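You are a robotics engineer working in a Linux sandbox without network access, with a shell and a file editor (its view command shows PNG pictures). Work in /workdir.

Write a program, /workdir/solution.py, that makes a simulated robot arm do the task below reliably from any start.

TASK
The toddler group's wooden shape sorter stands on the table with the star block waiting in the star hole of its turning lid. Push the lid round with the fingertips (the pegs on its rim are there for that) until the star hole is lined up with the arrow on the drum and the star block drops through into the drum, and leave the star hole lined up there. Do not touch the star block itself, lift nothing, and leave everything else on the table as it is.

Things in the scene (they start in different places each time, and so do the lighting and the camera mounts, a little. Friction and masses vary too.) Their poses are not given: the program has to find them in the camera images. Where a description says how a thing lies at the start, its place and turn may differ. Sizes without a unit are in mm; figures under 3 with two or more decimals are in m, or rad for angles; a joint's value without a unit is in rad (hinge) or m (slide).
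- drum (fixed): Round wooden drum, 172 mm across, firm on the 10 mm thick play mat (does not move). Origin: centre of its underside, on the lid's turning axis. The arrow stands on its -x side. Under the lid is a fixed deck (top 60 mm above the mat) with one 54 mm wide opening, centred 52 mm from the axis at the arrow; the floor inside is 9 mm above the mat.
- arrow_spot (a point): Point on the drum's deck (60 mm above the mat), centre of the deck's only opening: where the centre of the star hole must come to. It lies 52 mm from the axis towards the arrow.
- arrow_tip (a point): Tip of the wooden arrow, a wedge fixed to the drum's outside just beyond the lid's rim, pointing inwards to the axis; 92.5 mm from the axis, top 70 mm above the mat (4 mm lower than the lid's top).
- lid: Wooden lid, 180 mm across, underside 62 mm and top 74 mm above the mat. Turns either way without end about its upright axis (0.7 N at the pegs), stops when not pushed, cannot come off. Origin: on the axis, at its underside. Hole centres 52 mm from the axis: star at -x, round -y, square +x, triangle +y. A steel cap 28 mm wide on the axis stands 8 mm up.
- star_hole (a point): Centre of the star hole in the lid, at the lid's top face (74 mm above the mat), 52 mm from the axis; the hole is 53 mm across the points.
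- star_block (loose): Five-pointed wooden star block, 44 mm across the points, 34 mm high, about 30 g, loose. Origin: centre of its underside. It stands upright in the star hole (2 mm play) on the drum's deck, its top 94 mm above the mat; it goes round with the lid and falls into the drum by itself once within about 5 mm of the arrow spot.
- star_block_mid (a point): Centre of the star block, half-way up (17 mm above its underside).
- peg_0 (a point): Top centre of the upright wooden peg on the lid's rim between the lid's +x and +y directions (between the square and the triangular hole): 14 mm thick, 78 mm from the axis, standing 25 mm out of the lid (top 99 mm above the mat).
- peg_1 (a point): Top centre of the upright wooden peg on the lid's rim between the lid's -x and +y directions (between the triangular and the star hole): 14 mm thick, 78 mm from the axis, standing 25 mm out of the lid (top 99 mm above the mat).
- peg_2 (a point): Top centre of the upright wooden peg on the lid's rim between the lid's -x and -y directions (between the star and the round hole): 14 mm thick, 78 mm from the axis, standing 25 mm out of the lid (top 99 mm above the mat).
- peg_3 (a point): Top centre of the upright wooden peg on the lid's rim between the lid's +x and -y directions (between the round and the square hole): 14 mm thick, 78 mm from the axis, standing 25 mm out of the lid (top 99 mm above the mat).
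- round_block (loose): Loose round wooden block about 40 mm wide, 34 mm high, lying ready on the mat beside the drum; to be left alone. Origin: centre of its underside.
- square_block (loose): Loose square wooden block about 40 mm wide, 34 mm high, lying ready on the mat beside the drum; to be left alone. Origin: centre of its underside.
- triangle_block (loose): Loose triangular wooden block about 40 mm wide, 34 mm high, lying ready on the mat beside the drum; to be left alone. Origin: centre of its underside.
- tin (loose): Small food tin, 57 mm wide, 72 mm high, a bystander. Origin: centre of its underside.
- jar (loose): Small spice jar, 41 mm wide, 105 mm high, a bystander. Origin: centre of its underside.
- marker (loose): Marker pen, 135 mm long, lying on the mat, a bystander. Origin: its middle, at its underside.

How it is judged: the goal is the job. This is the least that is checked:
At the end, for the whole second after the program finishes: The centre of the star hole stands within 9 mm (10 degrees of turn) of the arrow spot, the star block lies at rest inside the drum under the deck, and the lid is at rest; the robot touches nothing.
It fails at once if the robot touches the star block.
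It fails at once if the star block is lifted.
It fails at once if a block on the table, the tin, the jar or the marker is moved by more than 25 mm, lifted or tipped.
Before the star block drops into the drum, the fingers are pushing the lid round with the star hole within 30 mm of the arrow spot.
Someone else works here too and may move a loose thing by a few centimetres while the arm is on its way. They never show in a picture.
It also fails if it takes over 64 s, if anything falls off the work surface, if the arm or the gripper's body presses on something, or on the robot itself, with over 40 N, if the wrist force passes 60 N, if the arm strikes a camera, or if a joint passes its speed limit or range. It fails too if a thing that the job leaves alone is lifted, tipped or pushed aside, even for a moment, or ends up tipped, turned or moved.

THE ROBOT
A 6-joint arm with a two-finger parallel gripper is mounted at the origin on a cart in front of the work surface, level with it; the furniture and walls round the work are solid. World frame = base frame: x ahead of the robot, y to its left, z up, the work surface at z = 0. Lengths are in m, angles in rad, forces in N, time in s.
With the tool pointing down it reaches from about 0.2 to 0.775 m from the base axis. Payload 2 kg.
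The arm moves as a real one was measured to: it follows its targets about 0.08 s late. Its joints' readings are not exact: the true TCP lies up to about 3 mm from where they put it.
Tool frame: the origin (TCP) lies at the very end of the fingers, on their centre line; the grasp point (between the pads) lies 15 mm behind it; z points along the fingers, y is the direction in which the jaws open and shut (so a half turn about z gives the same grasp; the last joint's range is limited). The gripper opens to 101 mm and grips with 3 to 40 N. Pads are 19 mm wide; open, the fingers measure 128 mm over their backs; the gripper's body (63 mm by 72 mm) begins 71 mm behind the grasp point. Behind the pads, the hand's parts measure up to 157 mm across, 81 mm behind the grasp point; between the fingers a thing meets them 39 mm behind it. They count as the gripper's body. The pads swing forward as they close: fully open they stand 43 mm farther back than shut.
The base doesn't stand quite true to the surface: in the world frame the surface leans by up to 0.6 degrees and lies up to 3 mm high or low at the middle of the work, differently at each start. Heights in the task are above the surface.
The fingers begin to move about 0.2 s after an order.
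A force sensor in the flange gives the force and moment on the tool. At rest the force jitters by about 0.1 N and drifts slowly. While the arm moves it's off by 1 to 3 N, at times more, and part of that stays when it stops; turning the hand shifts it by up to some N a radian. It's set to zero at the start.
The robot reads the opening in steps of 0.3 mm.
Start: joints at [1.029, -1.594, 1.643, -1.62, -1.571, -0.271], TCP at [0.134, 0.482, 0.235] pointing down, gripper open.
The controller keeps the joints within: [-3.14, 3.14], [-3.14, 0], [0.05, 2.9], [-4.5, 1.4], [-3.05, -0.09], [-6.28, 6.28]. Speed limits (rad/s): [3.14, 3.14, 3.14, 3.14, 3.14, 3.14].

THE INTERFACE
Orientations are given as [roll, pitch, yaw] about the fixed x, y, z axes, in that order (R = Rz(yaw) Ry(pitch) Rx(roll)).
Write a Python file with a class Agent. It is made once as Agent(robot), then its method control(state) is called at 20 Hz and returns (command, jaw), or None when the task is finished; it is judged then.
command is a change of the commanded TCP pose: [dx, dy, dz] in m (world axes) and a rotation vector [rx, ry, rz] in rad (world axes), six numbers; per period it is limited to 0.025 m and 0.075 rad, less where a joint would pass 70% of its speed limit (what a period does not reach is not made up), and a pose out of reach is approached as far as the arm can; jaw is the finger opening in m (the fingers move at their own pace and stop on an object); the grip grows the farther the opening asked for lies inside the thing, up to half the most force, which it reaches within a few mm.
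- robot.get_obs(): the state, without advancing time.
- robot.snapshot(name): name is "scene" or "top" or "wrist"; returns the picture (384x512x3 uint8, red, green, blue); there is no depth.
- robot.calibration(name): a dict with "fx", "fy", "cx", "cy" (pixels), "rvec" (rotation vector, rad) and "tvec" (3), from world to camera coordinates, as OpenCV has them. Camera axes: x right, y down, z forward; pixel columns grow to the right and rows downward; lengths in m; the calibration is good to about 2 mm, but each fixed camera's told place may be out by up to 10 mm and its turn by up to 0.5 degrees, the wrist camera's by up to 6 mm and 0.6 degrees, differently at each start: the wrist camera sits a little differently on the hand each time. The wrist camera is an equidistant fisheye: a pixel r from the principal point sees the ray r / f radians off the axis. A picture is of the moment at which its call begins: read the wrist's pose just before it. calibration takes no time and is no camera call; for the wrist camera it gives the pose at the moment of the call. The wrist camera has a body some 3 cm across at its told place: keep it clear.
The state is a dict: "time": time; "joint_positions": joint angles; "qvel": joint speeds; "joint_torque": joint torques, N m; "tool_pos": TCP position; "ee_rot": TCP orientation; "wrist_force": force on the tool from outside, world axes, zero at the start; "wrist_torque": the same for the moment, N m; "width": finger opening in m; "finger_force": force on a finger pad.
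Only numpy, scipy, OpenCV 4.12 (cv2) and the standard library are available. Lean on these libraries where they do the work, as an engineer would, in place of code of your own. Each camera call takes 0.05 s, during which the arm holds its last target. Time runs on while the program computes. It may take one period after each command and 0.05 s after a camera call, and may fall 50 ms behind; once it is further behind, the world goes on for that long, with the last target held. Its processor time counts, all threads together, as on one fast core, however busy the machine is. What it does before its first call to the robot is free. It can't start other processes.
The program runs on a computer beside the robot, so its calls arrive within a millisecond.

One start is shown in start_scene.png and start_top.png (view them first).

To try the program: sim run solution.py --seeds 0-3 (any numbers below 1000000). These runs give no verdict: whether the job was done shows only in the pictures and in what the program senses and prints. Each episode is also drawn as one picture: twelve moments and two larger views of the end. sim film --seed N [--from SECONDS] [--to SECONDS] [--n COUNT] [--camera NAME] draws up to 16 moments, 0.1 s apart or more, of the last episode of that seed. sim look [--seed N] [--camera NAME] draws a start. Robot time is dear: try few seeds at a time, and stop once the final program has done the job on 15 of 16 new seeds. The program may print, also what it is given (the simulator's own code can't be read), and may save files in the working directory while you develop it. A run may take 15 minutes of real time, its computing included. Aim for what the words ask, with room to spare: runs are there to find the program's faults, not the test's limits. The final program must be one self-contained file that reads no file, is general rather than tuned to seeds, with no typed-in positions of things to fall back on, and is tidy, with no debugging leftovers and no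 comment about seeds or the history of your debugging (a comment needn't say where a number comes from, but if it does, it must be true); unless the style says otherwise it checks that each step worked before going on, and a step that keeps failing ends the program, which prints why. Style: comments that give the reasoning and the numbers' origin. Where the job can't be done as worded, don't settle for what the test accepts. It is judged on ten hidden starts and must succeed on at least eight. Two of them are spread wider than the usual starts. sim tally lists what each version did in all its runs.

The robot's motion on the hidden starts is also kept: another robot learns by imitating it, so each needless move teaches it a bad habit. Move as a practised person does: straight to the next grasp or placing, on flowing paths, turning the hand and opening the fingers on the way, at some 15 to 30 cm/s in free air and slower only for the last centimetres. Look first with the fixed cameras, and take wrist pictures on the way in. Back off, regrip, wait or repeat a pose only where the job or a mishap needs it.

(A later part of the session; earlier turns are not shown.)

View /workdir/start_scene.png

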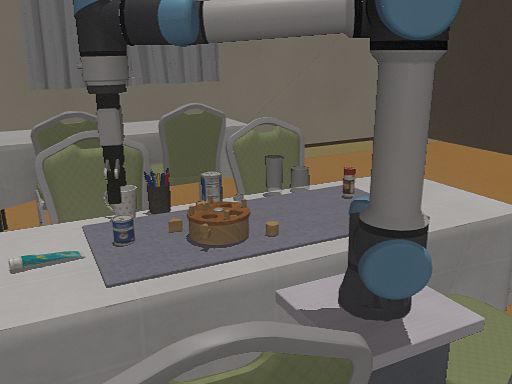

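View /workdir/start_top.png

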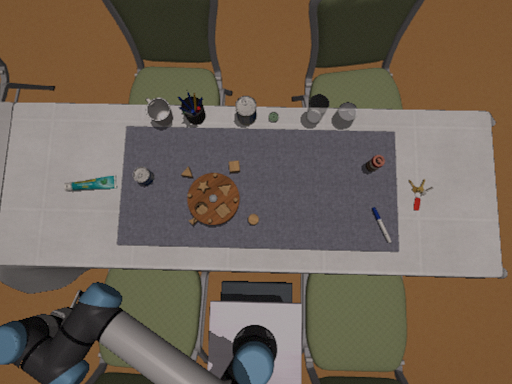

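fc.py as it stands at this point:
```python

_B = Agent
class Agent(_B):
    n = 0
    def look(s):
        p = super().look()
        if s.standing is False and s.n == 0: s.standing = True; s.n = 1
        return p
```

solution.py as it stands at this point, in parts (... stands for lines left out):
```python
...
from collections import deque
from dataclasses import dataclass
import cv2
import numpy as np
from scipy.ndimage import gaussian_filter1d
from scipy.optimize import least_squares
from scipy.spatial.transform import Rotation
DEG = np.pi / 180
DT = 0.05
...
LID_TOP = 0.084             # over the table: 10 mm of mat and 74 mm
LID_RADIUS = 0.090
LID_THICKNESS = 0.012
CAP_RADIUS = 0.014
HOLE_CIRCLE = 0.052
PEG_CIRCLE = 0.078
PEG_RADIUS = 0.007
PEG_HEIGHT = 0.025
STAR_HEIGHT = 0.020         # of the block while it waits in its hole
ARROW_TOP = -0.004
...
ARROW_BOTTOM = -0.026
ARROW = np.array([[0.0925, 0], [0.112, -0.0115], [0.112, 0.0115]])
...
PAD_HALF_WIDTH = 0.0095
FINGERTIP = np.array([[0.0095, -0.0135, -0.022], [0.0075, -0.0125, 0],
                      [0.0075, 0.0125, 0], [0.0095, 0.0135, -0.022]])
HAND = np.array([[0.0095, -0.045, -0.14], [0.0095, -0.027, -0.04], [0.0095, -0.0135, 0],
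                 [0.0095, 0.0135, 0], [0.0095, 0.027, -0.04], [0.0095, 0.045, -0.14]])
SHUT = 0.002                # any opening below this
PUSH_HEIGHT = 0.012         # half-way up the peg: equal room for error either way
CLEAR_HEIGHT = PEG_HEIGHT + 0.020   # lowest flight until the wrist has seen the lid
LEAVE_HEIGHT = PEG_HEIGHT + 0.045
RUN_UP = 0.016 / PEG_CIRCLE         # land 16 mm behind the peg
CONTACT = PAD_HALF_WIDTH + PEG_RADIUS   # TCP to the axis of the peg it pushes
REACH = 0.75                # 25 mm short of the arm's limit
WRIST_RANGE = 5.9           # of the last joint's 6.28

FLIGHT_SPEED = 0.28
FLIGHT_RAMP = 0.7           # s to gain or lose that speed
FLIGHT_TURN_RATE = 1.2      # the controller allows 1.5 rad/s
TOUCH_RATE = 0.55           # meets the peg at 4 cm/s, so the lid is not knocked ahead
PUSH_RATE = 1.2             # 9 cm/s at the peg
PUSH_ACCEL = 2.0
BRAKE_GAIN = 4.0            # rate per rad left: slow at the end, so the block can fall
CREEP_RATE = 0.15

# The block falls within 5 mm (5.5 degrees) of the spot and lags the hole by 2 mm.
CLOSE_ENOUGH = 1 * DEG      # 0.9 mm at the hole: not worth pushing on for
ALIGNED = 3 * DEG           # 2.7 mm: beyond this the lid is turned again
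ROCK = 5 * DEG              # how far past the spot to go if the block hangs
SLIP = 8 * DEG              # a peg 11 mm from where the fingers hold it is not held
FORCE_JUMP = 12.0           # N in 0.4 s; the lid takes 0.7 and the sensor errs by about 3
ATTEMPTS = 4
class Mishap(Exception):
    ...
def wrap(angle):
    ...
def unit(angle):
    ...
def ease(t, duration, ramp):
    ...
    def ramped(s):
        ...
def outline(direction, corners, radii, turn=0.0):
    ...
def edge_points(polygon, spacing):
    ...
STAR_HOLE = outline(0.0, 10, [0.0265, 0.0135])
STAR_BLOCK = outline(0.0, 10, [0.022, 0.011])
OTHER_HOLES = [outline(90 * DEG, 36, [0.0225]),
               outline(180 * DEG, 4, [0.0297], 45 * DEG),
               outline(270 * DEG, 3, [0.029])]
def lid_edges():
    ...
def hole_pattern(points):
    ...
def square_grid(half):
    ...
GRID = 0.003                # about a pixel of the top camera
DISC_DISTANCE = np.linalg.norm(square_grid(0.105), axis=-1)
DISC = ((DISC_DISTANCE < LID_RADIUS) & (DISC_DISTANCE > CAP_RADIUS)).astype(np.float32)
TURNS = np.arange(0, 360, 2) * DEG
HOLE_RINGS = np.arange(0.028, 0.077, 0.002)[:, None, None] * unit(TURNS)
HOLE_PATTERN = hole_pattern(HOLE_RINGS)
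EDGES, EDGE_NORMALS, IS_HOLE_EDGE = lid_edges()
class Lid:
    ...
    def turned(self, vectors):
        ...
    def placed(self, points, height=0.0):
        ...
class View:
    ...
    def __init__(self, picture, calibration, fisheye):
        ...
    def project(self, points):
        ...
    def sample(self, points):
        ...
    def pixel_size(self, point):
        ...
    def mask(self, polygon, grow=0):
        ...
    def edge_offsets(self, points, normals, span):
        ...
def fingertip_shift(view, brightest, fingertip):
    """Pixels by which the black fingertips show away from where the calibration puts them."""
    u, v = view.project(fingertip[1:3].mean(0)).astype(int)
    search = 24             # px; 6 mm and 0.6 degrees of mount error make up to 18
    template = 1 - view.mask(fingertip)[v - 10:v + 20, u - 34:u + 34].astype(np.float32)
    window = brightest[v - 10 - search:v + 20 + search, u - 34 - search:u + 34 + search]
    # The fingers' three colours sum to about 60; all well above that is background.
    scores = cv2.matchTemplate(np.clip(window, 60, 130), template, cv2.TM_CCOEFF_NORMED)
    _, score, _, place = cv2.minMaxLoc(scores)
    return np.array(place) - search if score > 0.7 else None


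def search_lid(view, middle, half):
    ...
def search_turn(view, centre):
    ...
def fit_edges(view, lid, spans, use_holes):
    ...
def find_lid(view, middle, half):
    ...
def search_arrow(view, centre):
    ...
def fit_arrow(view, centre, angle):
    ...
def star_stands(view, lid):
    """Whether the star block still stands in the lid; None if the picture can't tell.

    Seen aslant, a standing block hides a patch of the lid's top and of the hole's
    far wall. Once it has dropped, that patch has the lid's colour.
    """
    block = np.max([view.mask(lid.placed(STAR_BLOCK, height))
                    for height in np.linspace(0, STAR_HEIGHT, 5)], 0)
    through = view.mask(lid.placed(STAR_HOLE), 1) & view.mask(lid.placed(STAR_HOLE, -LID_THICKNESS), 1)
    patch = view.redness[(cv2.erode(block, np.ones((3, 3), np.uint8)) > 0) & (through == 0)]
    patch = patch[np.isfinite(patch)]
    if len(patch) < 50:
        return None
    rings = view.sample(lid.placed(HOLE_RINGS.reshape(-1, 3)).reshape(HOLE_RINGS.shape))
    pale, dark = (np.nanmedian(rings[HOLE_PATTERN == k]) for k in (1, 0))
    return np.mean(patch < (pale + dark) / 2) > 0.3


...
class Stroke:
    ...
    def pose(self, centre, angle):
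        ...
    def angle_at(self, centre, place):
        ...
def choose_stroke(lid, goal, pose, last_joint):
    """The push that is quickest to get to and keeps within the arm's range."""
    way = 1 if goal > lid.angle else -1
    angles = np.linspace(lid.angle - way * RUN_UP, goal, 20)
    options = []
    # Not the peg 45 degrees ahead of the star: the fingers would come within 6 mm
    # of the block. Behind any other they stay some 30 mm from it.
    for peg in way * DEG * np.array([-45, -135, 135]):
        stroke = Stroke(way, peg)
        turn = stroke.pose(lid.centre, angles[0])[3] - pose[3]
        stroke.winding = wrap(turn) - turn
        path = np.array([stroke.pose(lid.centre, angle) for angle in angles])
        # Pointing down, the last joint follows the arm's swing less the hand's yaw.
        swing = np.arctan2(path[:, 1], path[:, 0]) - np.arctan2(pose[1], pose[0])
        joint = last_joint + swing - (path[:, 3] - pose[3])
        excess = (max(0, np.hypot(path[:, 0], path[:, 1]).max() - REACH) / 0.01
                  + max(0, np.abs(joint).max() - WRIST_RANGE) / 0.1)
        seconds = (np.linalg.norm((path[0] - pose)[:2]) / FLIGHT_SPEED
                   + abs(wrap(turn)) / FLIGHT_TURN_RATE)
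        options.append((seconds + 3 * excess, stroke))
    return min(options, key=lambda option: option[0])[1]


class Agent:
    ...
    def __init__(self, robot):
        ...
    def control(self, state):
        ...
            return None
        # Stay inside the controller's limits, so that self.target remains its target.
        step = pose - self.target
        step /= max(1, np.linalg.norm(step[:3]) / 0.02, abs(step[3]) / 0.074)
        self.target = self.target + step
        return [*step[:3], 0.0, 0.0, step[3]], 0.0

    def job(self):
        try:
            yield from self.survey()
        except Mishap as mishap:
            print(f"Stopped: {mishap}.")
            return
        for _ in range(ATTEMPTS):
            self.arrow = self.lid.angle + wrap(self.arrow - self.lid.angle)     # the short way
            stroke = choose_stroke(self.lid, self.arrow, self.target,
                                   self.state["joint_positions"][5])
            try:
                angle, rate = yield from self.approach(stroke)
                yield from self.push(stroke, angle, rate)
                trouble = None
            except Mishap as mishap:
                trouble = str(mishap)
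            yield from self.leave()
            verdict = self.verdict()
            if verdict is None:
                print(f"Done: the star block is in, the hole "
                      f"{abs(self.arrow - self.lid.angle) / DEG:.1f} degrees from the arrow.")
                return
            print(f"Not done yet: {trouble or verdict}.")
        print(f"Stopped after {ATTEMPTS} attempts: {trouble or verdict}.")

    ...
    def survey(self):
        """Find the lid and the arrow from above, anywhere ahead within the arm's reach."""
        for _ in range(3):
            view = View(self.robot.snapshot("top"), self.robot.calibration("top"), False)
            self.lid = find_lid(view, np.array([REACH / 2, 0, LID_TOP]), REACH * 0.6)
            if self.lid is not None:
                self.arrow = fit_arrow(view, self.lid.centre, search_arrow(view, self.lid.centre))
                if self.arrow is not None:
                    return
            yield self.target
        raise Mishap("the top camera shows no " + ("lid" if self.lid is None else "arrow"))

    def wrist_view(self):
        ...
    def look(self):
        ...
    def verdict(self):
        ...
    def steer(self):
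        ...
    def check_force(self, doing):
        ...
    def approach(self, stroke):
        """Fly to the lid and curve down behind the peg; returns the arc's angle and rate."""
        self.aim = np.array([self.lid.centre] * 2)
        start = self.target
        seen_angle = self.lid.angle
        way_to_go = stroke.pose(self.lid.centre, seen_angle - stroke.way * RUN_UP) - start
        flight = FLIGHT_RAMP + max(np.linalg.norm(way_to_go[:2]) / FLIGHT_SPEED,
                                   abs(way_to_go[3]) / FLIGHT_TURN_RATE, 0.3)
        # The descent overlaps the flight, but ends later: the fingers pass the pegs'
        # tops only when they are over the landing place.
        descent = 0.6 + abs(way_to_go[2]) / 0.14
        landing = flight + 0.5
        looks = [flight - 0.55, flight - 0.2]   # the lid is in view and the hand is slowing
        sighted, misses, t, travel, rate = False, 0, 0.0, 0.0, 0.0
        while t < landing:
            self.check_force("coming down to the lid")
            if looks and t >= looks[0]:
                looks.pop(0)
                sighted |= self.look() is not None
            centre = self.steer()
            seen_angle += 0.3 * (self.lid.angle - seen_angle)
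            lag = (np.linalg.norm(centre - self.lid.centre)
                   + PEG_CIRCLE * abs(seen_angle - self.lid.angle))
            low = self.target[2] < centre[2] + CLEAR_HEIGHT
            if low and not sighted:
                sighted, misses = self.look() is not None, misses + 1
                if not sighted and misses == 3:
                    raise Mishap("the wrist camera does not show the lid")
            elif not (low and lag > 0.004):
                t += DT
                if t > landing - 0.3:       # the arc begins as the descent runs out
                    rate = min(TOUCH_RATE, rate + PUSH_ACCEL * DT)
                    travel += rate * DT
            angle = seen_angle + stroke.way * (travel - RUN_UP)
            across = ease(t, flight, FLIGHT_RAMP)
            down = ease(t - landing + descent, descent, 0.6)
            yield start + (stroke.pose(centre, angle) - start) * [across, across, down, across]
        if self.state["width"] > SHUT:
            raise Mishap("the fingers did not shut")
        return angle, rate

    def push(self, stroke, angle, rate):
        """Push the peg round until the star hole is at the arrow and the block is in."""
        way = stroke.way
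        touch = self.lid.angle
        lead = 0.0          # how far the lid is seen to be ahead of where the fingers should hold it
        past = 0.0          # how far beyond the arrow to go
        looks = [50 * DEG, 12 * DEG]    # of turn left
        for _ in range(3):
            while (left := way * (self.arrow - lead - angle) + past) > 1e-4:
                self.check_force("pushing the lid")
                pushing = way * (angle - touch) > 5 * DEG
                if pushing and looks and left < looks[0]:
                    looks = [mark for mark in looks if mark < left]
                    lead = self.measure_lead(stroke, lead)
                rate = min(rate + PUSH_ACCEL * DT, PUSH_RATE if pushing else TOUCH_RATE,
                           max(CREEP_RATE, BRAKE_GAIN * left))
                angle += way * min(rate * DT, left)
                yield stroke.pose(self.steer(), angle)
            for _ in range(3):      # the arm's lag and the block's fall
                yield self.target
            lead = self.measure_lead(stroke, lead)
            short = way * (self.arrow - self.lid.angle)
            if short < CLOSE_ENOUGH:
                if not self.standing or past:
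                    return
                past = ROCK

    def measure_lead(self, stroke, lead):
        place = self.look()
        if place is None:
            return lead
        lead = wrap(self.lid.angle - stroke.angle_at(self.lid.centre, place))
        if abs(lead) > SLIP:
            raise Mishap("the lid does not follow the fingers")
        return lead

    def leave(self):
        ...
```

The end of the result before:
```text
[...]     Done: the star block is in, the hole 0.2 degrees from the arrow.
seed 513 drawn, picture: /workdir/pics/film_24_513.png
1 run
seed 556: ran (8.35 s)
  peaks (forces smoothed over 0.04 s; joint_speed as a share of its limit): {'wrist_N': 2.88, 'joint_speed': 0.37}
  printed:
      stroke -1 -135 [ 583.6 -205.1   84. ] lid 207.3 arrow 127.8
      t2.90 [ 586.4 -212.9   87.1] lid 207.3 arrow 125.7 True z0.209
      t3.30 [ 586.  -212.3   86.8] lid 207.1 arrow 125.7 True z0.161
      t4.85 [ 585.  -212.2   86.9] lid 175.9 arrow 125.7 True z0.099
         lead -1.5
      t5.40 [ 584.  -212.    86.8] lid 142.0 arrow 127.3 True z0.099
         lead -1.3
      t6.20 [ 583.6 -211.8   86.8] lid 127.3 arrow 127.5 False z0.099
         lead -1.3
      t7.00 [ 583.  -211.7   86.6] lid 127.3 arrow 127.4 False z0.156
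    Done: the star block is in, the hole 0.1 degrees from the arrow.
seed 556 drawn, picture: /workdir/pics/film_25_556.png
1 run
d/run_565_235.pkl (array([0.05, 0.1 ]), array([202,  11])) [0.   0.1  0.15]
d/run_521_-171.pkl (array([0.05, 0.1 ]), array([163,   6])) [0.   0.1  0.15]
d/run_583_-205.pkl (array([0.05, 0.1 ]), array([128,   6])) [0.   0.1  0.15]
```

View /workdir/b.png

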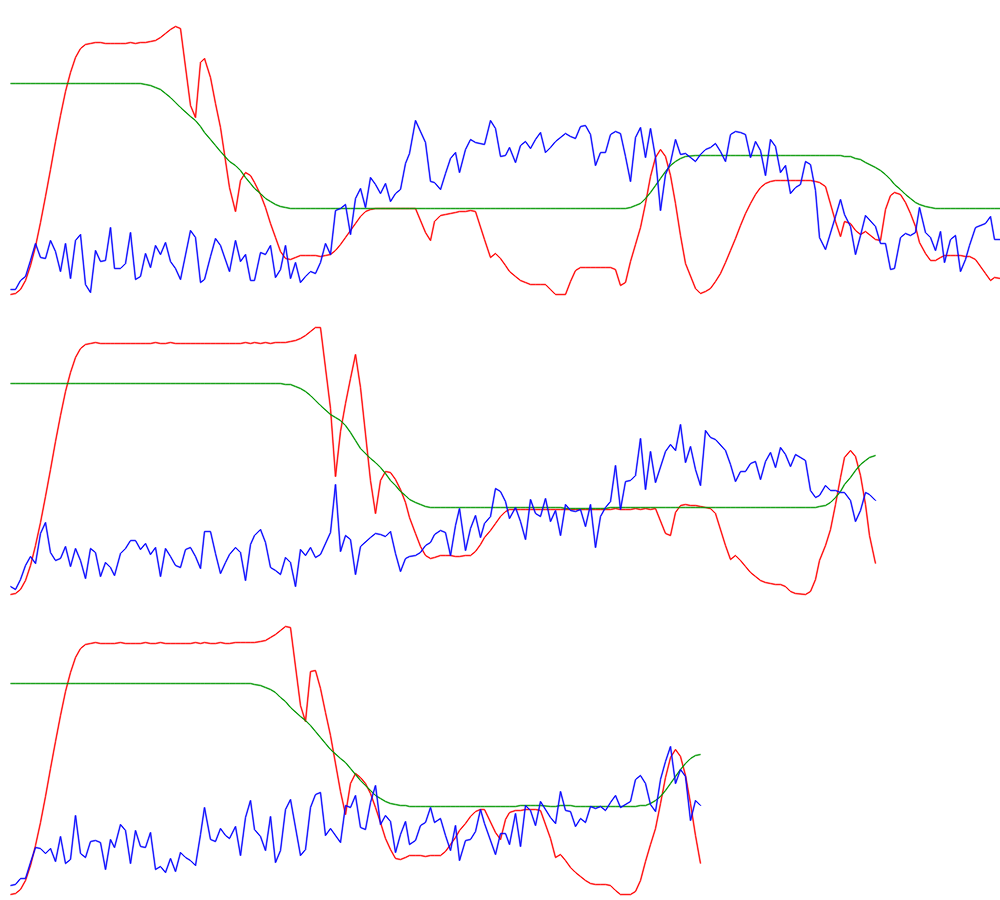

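```bash
cd /workdir; python3 - <<'E'
s=open('solution.py').read()
def rep(a,b):
    global s
    assert s.count(a)==1,(s.count(a),a)
    s=s.replace(a,b)
rep('''    # Not the peg 45 degrees ahead of the star: the fingers would come within 6 mm
    # of the block. Behind any other they stay some 30 mm from it.''','''    # Not the peg 45 degrees ahead of the star: the fingers would have to land right
    # beside the block. Behind any other they stay 30 mm or more from it.''')
rep('mount error make up to 18','mount error make about 15')
rep('''        options.append((seconds + 3 * excess, stroke))''','''        options.append((seconds + 3 * excess, stroke))     # range outweighs time''')
rep('''        descent = 0.6 + abs(way_to_go[2]) / 0.14
''','''        descent = DESCENT_RAMP + abs(way_to_go[2]) / DESCENT_SPEED
''')
rep('descent, descent, 0.6)','descent, descent, DESCENT_RAMP)')
rep('''TOUCH_RATE =''','''DESCENT_SPEED = 0.14
DESCENT_RAMP = 0.6
TOUCH_RATE =''')
rep('''            low = self.target[2] < centre[2] + CLEAR_HEIGHT
''','''            # Go in among the pegs only once the wrist has seen the lid and the path has
            # caught up with that sighting; until then the move's clock stands still.
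            low = self.target[2] < centre[2] + CLEAR_HEIGHT
''')
rep('''        for _ in range(3):
            while (left''','''        for _ in range(3):              # the push, and at most a top-up and a rock
            while (left''')
rep('''    def measure_lead(self, stroke, lead):
''','''    def measure_lead(self, stroke, lead):
        """Check that the lid follows; returns its lead, or the old one if it doesn't show."""
''')
rep('''    def job(self):
''','''    def job(self):
        """Look, then push and check until the block is in and the hole is lined up."""
''')
rep('return np.mean(patch < (pale + dark) / 2) > 0.3','''# The patch is over 80 % pale with the block there and under 15 % without it.
    return np.mean(patch < (pale + dark) / 2) > 0.3''')
open('solution.py','w').write(s)
E
sed -i 's/s.standing is False/s.standing == False/' fc.py; cat solution.py hook.py fc.py > dev_fc.py; sim run dev_fc.py --seeds 556; sed -n '/^class Agent/,$p' solution.py; awk 'length>100' solution.py
```

```text
seed 556: ran (13.05 s)
  peaks (forces smoothed over 0.04 s; joint_speed as a share of its limit): {'wrist_N': 2.88, 'joint_speed': 0.44}
  printed:
      stroke -1 -135 [ 583.6 -205.1   84. ] lid 207.3 arrow 127.8
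      t2.90 [ 586.4 -212.9   87.1] lid 207.3 arrow 125.7 True z0.209
      t3.30 [ 586.  -212.3   86.8] lid 207.1 arrow 125.7 True z0.161
      t4.85 [ 585.  -212.2   86.9] lid 175.9 arrow 125.7 True z0.099
         lead -1.5
      t5.40 [ 584.  -212.    86.8] lid 142.0 arrow 127.3 True z0.099
         lead -1.3
      t6.20 [ 583.6 -211.8   86.8] lid 127.3 arrow 127.5 False z0.099
         lead -1.3
      t6.85 [ 583.5 -211.7   86.8] lid 122.3 arrow 127.5 False z0.099
         lead -1.4
      t7.65 [ 582.9 -211.5   86.6] lid 122.4 arrow 127.4 False z0.156
    Not done yet: the star hole is 4.9 degrees from the arrow.
      stroke 1 135 [ 582.9 -211.5   86.6] lid 122.4 arrow 127.4
      t9.00 [ 585.3 -211.5   85.3] lid 122.6 arrow 127.4 False z0.157
      t9.40 [ 586.1 -210.8   84.8] lid 122.6 arrow 127.6 False z0.150
      t10.90 [ 586.5 -209.7   85.3] lid 128.9 arrow 127.5 False z0.097
         lead 1.3
      t11.70 [ 586.3 -210.5   84.9] lid 129.0 arrow 127.5 False z0.155
    Done: the star block is in, the hole 1.5 degrees from the arrow.
seed 556 drawn, picture: /workdir/pics/film_26_556.png
1 run
class Agent:
    """The steps are generators that yield one [x, y, z, yaw] target per period."""

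    def __init__(self, robot):
        self.robot = robot
        self.state = None
        self.target = None          # the pose commanded so far
        self.lid = None             # latest sighting, its angle counted on without wrapping
        self.arrow = None
        self.standing = None        # whether the star block stood in the latest sighting
        self.aim = None             # the lid's centre, smoothed in two stages
        self.brightest = 0.0        # per pixel over all wrist pictures: only the hand stays dark
        self.mount_shift = np.zeros(2)      # px by which the wrist camera's mount is out
        self.forces = deque(maxlen=8)       # the last 0.4 s
        self.steps = self.job()

    def control(self, state):
        self.state = state
        self.forces.append(state["wrist_force"])
        if self.target is None:
            self.target = np.r_[state["tool_pos"], state["ee_rot"][2]]
        pose = next(self.steps, None)
        if pose is None:
            return None
        # Stay inside the controller's limits, so that self.target remains its target.
        step = pose - self.target
        step /= max(1, np.linalg.norm(step[:3]) / 0.02, abs(step[3]) / 0.074)
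        self.target = self.target + step
        return [*step[:3], 0.0, 0.0, step[3]], 0.0

    def job(self):
        """Look, then push and check until the block is in and the hole is lined up."""
        try:
            yield from self.survey()
        except Mishap as mishap:
            print(f"Stopped: {mishap}.")
            return
        for _ in range(ATTEMPTS):
            self.arrow = self.lid.angle + wrap(self.arrow - self.lid.angle)     # the short way
            stroke = choose_stroke(self.lid, self.arrow, self.target,
                                   self.state["joint_positions"][5])
            try:
                angle, rate = yield from self.approach(stroke)
                yield from self.push(stroke, angle, rate)
                trouble = None
            except Mishap as mishap:
                trouble = str(mishap)
            yield from self.leave()
            verdict = self.verdict()
            if verdict is None:
                print(f"Done: the star block is in, the hole "
                      f"{abs(self.arrow - self.lid.angle) / DEG:.1f} degrees from the arrow.")
                return
            print(f"Not done yet: {trouble or verdict}.")
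        print(f"Stopped after {ATTEMPTS} attempts: {trouble or verdict}.")

    # -- looking

    def survey(self):
        """Find the lid and the arrow from above, anywhere ahead within the arm's reach."""
        for _ in range(3):
            view = View(self.robot.snapshot("top"), self.robot.calibration("top"), False)
            self.lid = find_lid(view, np.array([REACH / 2, 0, LID_TOP]), REACH * 0.6)
            if self.lid is not None:
                self.arrow = fit_arrow(view, self.lid.centre, search_arrow(view, self.lid.centre))
                if self.arrow is not None:
                    return
            yield self.target
        raise Mishap("the top camera shows no " + ("lid" if self.lid is None else "arrow"))

    def wrist_view(self):
        """A wrist picture, the hand masked out and the camera's mount error taken off."""
        state, calibration = self.robot.get_obs(), self.robot.calibration("wrist")
        view = View(self.robot.snapshot("wrist"), calibration, True)
        tool = Rotation.from_euler("xyz", state["ee_rot"])
        place = state["tool_pos"]
        # The fingertips show whole only when shut, and above the pegs that would hide them.
        if state["width"] < SHUT and place[2] > LID_TOP + CLEAR_HEIGHT:
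            self.brightest = np.maximum(self.brightest, view.brightness)
            shift = fingertip_shift(view, self.brightest, place + tool.apply(FINGERTIP))
            if shift is not None:
                self.mount_shift = shift
        # This way the lid is measured against the very fingertips that are to push it.
        view.origin = view.origin - self.mount_shift @ view.axes[:2] * view.pixel_size(place)
        view.redness[view.mask(place + tool.apply(HAND), 8) > 0] = np.nan
        return view, place

    def look(self):
        """Update lid, arrow and block from a wrist picture.

        Returns where the TCP was in that picture, or None if the lid did not show.
        """
        view, place = self.wrist_view()
        lid = find_lid(view, self.lid.centre, 0.036)    # the cameras' errors added up
        if lid is None:
            return None
        arrow = fit_arrow(view, lid.centre, self.arrow)
        # The arrow is fixed and was known to a degree or two: a jump is something else.
        if arrow is not None and abs(arrow - self.arrow) < 4 * DEG:
            self.arrow = arrow
        self.standing = star_stands(view, lid)
        # Picture and table each give the height to some 3 mm, so take their mean.
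        lid.centre[2] = (lid.centre[2] + LID_TOP) / 2
        lid.angle = self.lid.angle + wrap(lid.angle - self.lid.angle)
        self.lid = lid
        return place

    def verdict(self):
        """What is still wrong, or None if the job is done."""
        if self.look() is None:
            return "the wrist camera does not show the lid"
        error = abs(self.arrow - self.lid.angle)
        if error > ALIGNED:
            return f"the star hole is {error / DEG:.1f} degrees from the arrow"
        if self.standing is None:
            return "the star hole is hidden"
        return "the star block has not dropped" if self.standing else None

    # -- moving

    def steer(self):
        """The lid's centre to steer by: new sightings fade in over some 0.3 s."""
        self.aim[0] += 0.4 * (self.lid.centre - self.aim[0])
        self.aim[1] += 0.4 * (self.aim[0] - self.aim[1])
        return self.aim[1]

    def check_force(self, doing):
        """The sensor's zero wanders by several N as the hand turns, so watch for a jump."""
        force = np.linalg.norm(self.forces[-1] - self.forces[0])
        if force > FORCE_JUMP:
            raise Mishap(f"met {force:.0f} N while {doing}")

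    def approach(self, stroke):
        """Fly to the lid and curve down behind the peg; returns the arc's angle and rate."""
        self.aim = np.array([self.lid.centre] * 2)
        start = self.target
        seen_angle = self.lid.angle
        way_to_go = stroke.pose(self.lid.centre, seen_angle - stroke.way * RUN_UP) - start
        flight = FLIGHT_RAMP + max(np.linalg.norm(way_to_go[:2]) / FLIGHT_SPEED,
                                   abs(way_to_go[3]) / FLIGHT_TURN_RATE, 0.3)
        # The descent overlaps the flight, but ends later: the fingers pass the pegs'
        # tops only when they are over the landing place.
        descent = DESCENT_RAMP + abs(way_to_go[2]) / DESCENT_SPEED
        landing = flight + 0.5
        looks = [flight - 0.55, flight - 0.2]   # the lid is in view and the hand is slowing
        sighted, misses, t, travel, rate = False, 0, 0.0, 0.0, 0.0
        while t < landing:
            self.check_force("coming down to the lid")
            if looks and t >= looks[0]:
                looks.pop(0)
                sighted |= self.look() is not None
            centre = self.steer()
            seen_angle += 0.3 * (self.lid.angle - seen_angle)
            lag = (np.linalg.norm(centre - self.lid.centre)
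                   + PEG_CIRCLE * abs(seen_angle - self.lid.angle))
            # Go in among the pegs only once the wrist has seen the lid and the path has
            # caught up with that sighting; until then the move's clock stands still.
            low = self.target[2] < centre[2] + CLEAR_HEIGHT
            if low and not sighted:
                sighted, misses = self.look() is not None, misses + 1
                if not sighted and misses == 3:
                    raise Mishap("the wrist camera does not show the lid")
            elif not (low and lag > 0.004):
                t += DT
                if t > landing - 0.3:       # the arc begins as the descent runs out
                    rate = min(TOUCH_RATE, rate + PUSH_ACCEL * DT)
                    travel += rate * DT
            angle = seen_angle + stroke.way * (travel - RUN_UP)
            across = ease(t, flight, FLIGHT_RAMP)
            down = ease(t - landing + descent, descent, DESCENT_RAMP)
            yield start + (stroke.pose(centre, angle) - start) * [across, across, down, across]
        if self.state["width"] > SHUT:
            raise Mishap("the fingers did not shut")
        return angle, rate

    def push(self, stroke, angle, rate):
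        """Push the peg round until the star hole is at the arrow and the block is in."""
        way = stroke.way
        touch = self.lid.angle
        lead = 0.0          # how far the lid is seen to be ahead of where the fingers should hold it
        past = 0.0          # how far beyond the arrow to go
        looks = [50 * DEG, 12 * DEG]    # of turn left
        for _ in range(3):              # the push, and at most a top-up and a rock
            while (left := way * (self.arrow - lead - angle) + past) > 1e-4:
                self.check_force("pushing the lid")
                pushing = way * (angle - touch) > 5 * DEG
                if pushing and looks and left < looks[0]:
                    looks = [mark for mark in looks if mark < left]
                    lead = self.measure_lead(stroke, lead)
                rate = min(rate + PUSH_ACCEL * DT, PUSH_RATE if pushing else TOUCH_RATE,
                           max(CREEP_RATE, BRAKE_GAIN * left))
                angle += way * min(rate * DT, left)
                yield stroke.pose(self.steer(), angle)
            for _ in range(3):      # the arm's lag and the block's fall
                yield self.target
            lead = self.measure_lead(stroke, lead)
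            short = way * (self.arrow - self.lid.angle)
            if short < CLOSE_ENOUGH:
                if not self.standing or past:
                    return
                past = ROCK

    def measure_lead(self, stroke, lead):
        """Check that the lid follows; returns its lead, or the old one if it doesn't show."""
        place = self.look()
        if place is None:
            return lead
        lead = wrap(self.lid.angle - stroke.angle_at(self.lid.centre, place))
        if abs(lead) > SLIP:
            raise Mishap("the lid does not follow the fingers")
        return lead

    def leave(self):
        """Ease back off the peg, so as not to drag it, while rising clear."""
        start = self.target
        back = np.r_[-0.008 * unit(start[3]), 0]
        up = np.array([0, 0, max(0, self.lid.centre[2] + LEAVE_HEIGHT - start[2]), 0])
        for t in np.arange(1, 16) * DT:
            yield start + back * ease(t, 0.3, 0.15) + up * ease(t - 0.05, 0.7, 0.35)
    return TURNS[cv2.matchTemplate(ring, template.astype(np.float32), cv2.TM_CCOEFF_NORMED).argmax()]
    through = view.mask(lid.placed(STAR_HOLE), 1) & view.mask(lid.placed(STAR_HOLE, -LID_THICKNESS), 1)
        lead = 0.0          # how far the lid is seen to be ahead of where the fingers should hold it
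```

```bash
cd /workdir; python3 - <<'E'
s=open('solution.py').read()
def rep(a,b):
    global s
    assert s.count(a)==1,(s.count(a),a)
    s=s.replace(a,b)
rep('''    return TURNS[cv2.matchTemplate(ring, template.astype(np.float32), cv2.TM_CCOEFF_NORMED).argmax()]''','''    scores = cv2.matchTemplate(ring, template.astype(np.float32), cv2.TM_CCOEFF_NORMED)
    return TURNS[scores.argmax()]''')
rep('''    through = view.mask(lid.placed(STAR_HOLE), 1) & view.mask(lid.placed(STAR_HOLE, -LID_THICKNESS), 1)''','''    through = (view.mask(lid.placed(STAR_HOLE), 1)
               & view.mask(lid.placed(STAR_HOLE, -LID_THICKNESS), 1))''')
rep("# how far the lid is seen to be ahead of where the fingers should hold it","# the lid's angle as seen, less the one the fingers should give it")
rep("# per pixel over all wrist pictures: only the hand stays dark","# per pixel over the wrist pictures: only the hand stays dark")
open('solution.py','w').write(s)
E
sim run solution.py --seeds 1000-1007 | grep -v printed
```

```text
seed 1000: ran (9.0 s, 0.05 s of it while the program computed)
  peaks (forces smoothed over 0.04 s; joint_speed as a share of its limit): {'wrist_N': 2.91, 'joint_speed': 0.37}
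    Done: the star block is in, the hole 0.4 degrees from the arrow.
seed 1001: ran (8.35 s, 0.05 s of it while the program computed)
  peaks (forces smoothed over 0.04 s; joint_speed as a share of its limit): {'wrist_N': 2.89, 'joint_speed': 0.45}
    Done: the star block is in, the hole 0.2 degrees from the arrow.
seed 1002: ran (8.2 s)
  peaks (forces smoothed over 0.04 s; joint_speed as a share of its limit): {'wrist_N': 2.8, 'joint_speed': 0.41}
    Done: the star block is in, the hole 0.9 degrees from the arrow.
seed 1003: ran (9.8 s, 0.05 s of it while the program computed)
  peaks (forces smoothed over 0.04 s; joint_speed as a share of its limit): {'wrist_N': 2.88, 'joint_speed': 0.43}
    Done: the star block is in, the hole 0.4 degrees from the arrow.
seed 1004: ran (9.7 s)
  peaks (forces smoothed over 0.04 s; joint_speed as a share of its limit): {'wrist_N': 2.86, 'joint_speed': 0.39}
    Done: the star block is in, the hole 0.5 degrees from the arrow.
seed 1005: ran (9.15 s)
  peaks (forces smoothed over 0.04 s; joint_speed as a share of its limit): {'wrist_N': 2.84, 'joint_speed': 0.42}
    Done: the star block is in, the hole 1.3 degrees from the arrow.
seed 1006: ran (9.15 s, 0.05 s of it while the program computed)
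  peaks (forces smoothed over 0.04 s; joint_speed as a share of its limit): {'wrist_N': 2.88, 'joint_speed': 0.43}
    Done: the star block is in, the hole 0.1 degrees from the arrow.
seed 1007: ran (7.65 s)
  peaks (forces smoothed over 0.04 s; joint_speed as a share of its limit): {'wrist_N': 2.85, 'joint_speed': 0.38}
    Done: the star block is in, the hole 0.2 degrees from the arrow.
seed 1000 drawn, picture: /workdir/pics/film_34_1000.png
seed 1001 drawn, picture: /workdir/pics/film_34_1001.png
seed 1002 drawn, picture: /workdir/pics/film_34_1002.png
seed 1003 drawn, picture: /workdir/pics/film_34_1003.png
seed 1004 drawn, picture: /workdir/pics/film_34_1004.png
seed 1005 drawn, picture: /workdir/pics/film_34_1005.png
seed 1006 drawn, picture: /workdir/pics/film_34_1006.png
seed 1007 drawn, picture: /workdir/pics/film_34_1007.png
8 run
```

```bash
cd /workdir; sim run solution.py --seeds 1008-1015 | grep -v -e printed -e drawn; python3 - <<'E'
import cv2,glob,numpy as np
ims=[]
for s in range(1000,1016):
    im=cv2.imread(sorted(glob.glob('pics/film_*_%d.png'%s))[-1])[675:1125,:600];ims.append(cv2.resize(im,None,fx=.8,fy=.8,interpolation=cv2.INTER_AREA))
cv2.imwrite('a.png',np.vstack([np.hstack(ims[i:i+4]) for i in range(0,16,4)]))
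E
sim film --seed 1003 --camera wrist --from 2.5 --to 9 --n 16; sim tally
```

View /workdir/a.png

```text
seed 1008: ran (7.1 s, 0.05 s of it while the program computed)
  peaks (forces smoothed over 0.04 s; joint_speed as a share of its limit): {'wrist_N': 2.85, 'joint_speed': 0.43}
    Done: the star block is in, the hole 0.4 degrees from the arrow.
seed 1009: ran (9.0 s, 0.05 s of it while the program computed)
  peaks (forces smoothed over 0.04 s; joint_speed as a share of its limit): {'wrist_N': 2.84, 'joint_speed': 0.38}
    Done: the star block is in, the hole 0.1 degrees from the arrow.
seed 1010: ran (9.35 s)
  peaks (forces smoothed over 0.04 s; joint_speed as a share of its limit): {'wrist_N': 2.92, 'joint_speed': 0.44}
    Done: the star block is in, the hole 0.5 degrees from the arrow.
seed 1011: ran (8.1 s, 0.05 s of it while the program computed)
  peaks (forces smoothed over 0.04 s; joint_speed as a share of its limit): {'wrist_N': 2.88, 'joint_speed': 0.36}
    Done: the star block is in, the hole 0.9 degrees from the arrow.
seed 1012: ran (7.9 s)
  peaks (forces smoothed over 0.04 s; joint_speed as a share of its limit): {'wrist_N': 2.81, 'joint_speed': 0.43}
    Done: the star block is in, the hole 0.1 degrees from the arrow.
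seed 1013: ran (9.77 s, 0.07 s of it while the program computed)
  peaks (forces smoothed over 0.04 s; joint_speed as a share of its limit): {'wrist_N': 2.9, 'joint_speed': 0.4}
    Done: the star block is in, the hole 0.6 degrees from the arrow.
seed 1014: ran (8.95 s, 0.05 s of it while the program computed)
  peaks (forces smoothed over 0.04 s; joint_speed as a share of its limit): {'wrist_N': 2.88, 'joint_speed': 0.36}
    Done: the star block is in, the hole 0.5 degrees from the arrow.
seed 1015: ran (9.3 s, 0.05 s of it while the program computed)
  peaks (forces smoothed over 0.04 s; joint_speed as a share of its limit): {'wrist_N': 2.84, 'joint_speed': 0.35}
    Done: the star block is in, the hole 0.6 degrees from the arrow.
8 run
picture: /workdir/pics/part_0_1003.png
version 1, probe.py: 8 runs, on seeds 0-7; peak wrist force 0 N, highest fall 0 mm, largest shift of a thing to be left alone 0 mm
version 2, probe2.py: 3 runs, on seeds 0-2; peak wrist force 0 N, highest fall 0 mm, largest shift of a thing to be left alone 0 mm
version 3, dev.py: 3 runs, on seeds 0-2; peak wrist force 3 N, highest fall 27 mm, largest shift of a thing to be left alone 0 mm
version 4, dev.py: 5 runs, on seeds 3-7; peak wrist force 3 N, highest fall 34 mm, largest shift of a thing to be left alone 0 mm
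version 5, dev2.py: 3 runs, on seeds 8-10; peak wrist force 3 N, highest fall 32 mm, largest shift of a thing to be left alone 0 mm
version 6, dev_fa.py: 1 runs, on seeds 509; peak wrist force 3 N, highest fall 30 mm, largest shift of a thing to be left alone 0 mm
version 7, dev_fb.py: 1 runs, on seeds 513; peak wrist force 3 N, highest fall 25 mm, largest shift of a thing to be left alone 0 mm
version 8, dev_fc.py: 1 runs, on seeds 556; peak wrist force 3 N, highest fall 27 mm, largest shift of a thing to be left alone 0 mm
version 9, dev_fc.py: 1 runs, on seeds 556; peak wrist force 3 N, highest fall 27 mm, largest shift of a thing to be left alone 0 mm
version 10, solution.py as it stands: 16 runs, on seeds 1000-1015; peak wrist force 3 N, highest fall 36 mm, largest shift of a thing to be left alone 0 mm
```

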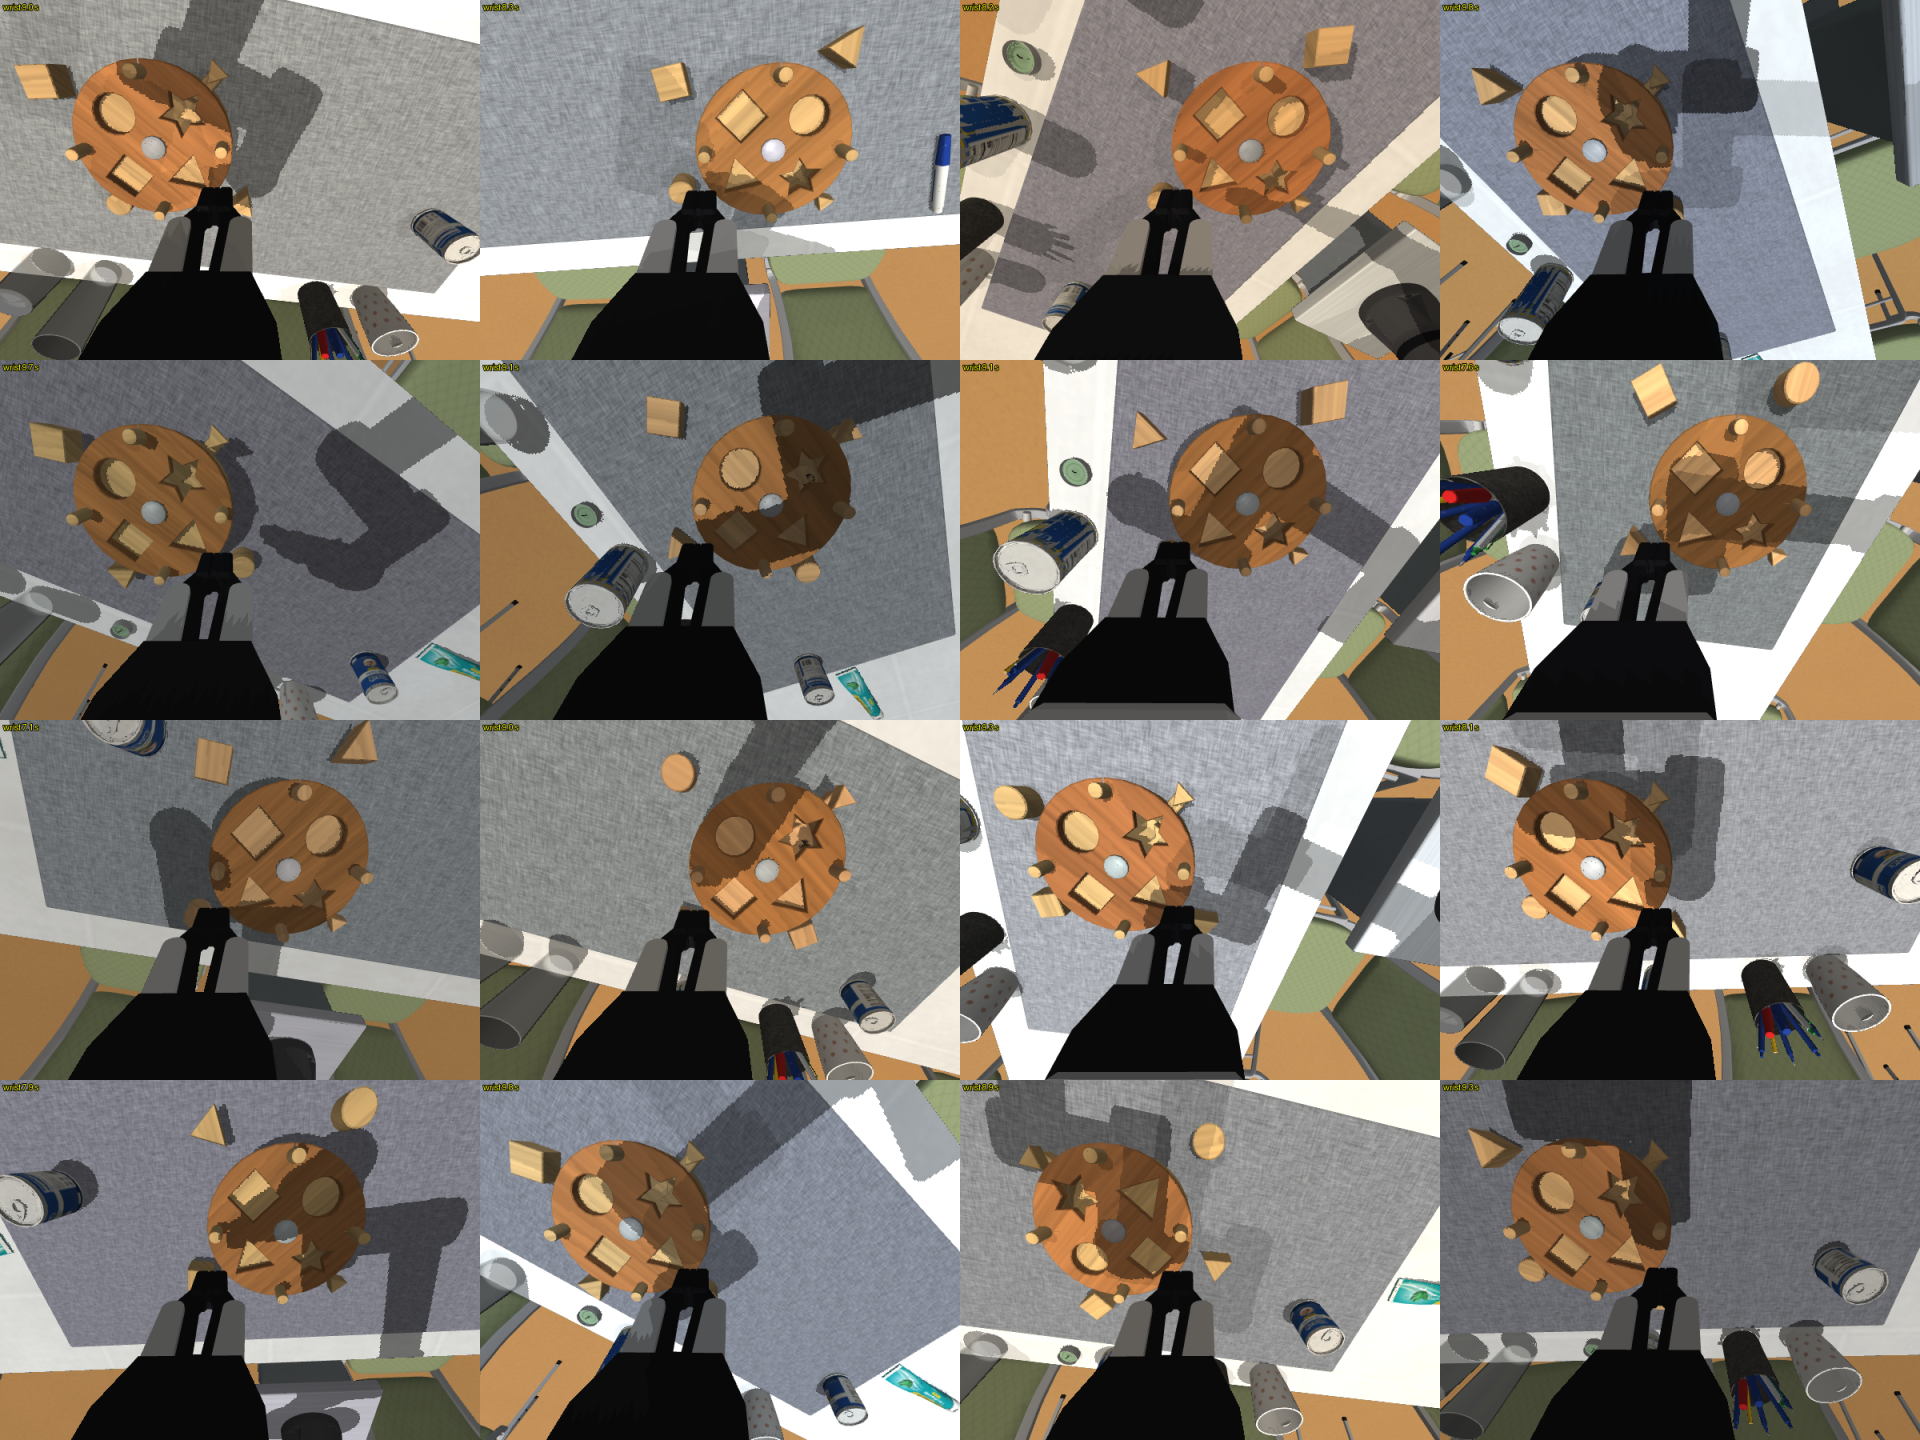

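View /workdir/pics/part_0_1003.png

```bash
cd /workdir; rm -rf d __pycache__ dev*.py f[abc].py hook*.py off*.py probe*.py v*.py show.py a.png b.png; ls; grep -n -i -e seed -e 'open(' -e pickle solution.py; wc -l solution.py
```

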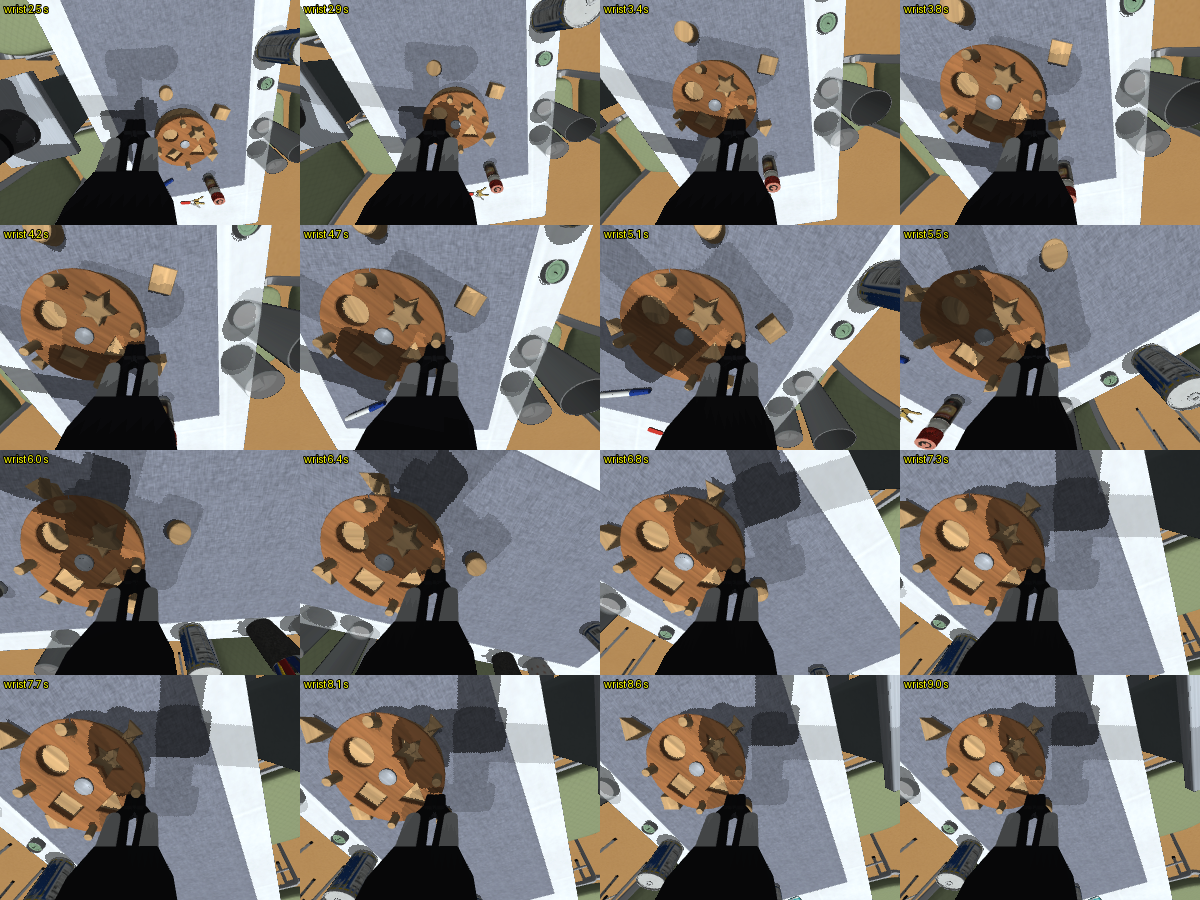

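```text
pics
solution.py
start_scene.png
start_top.png
636 solution.py
```

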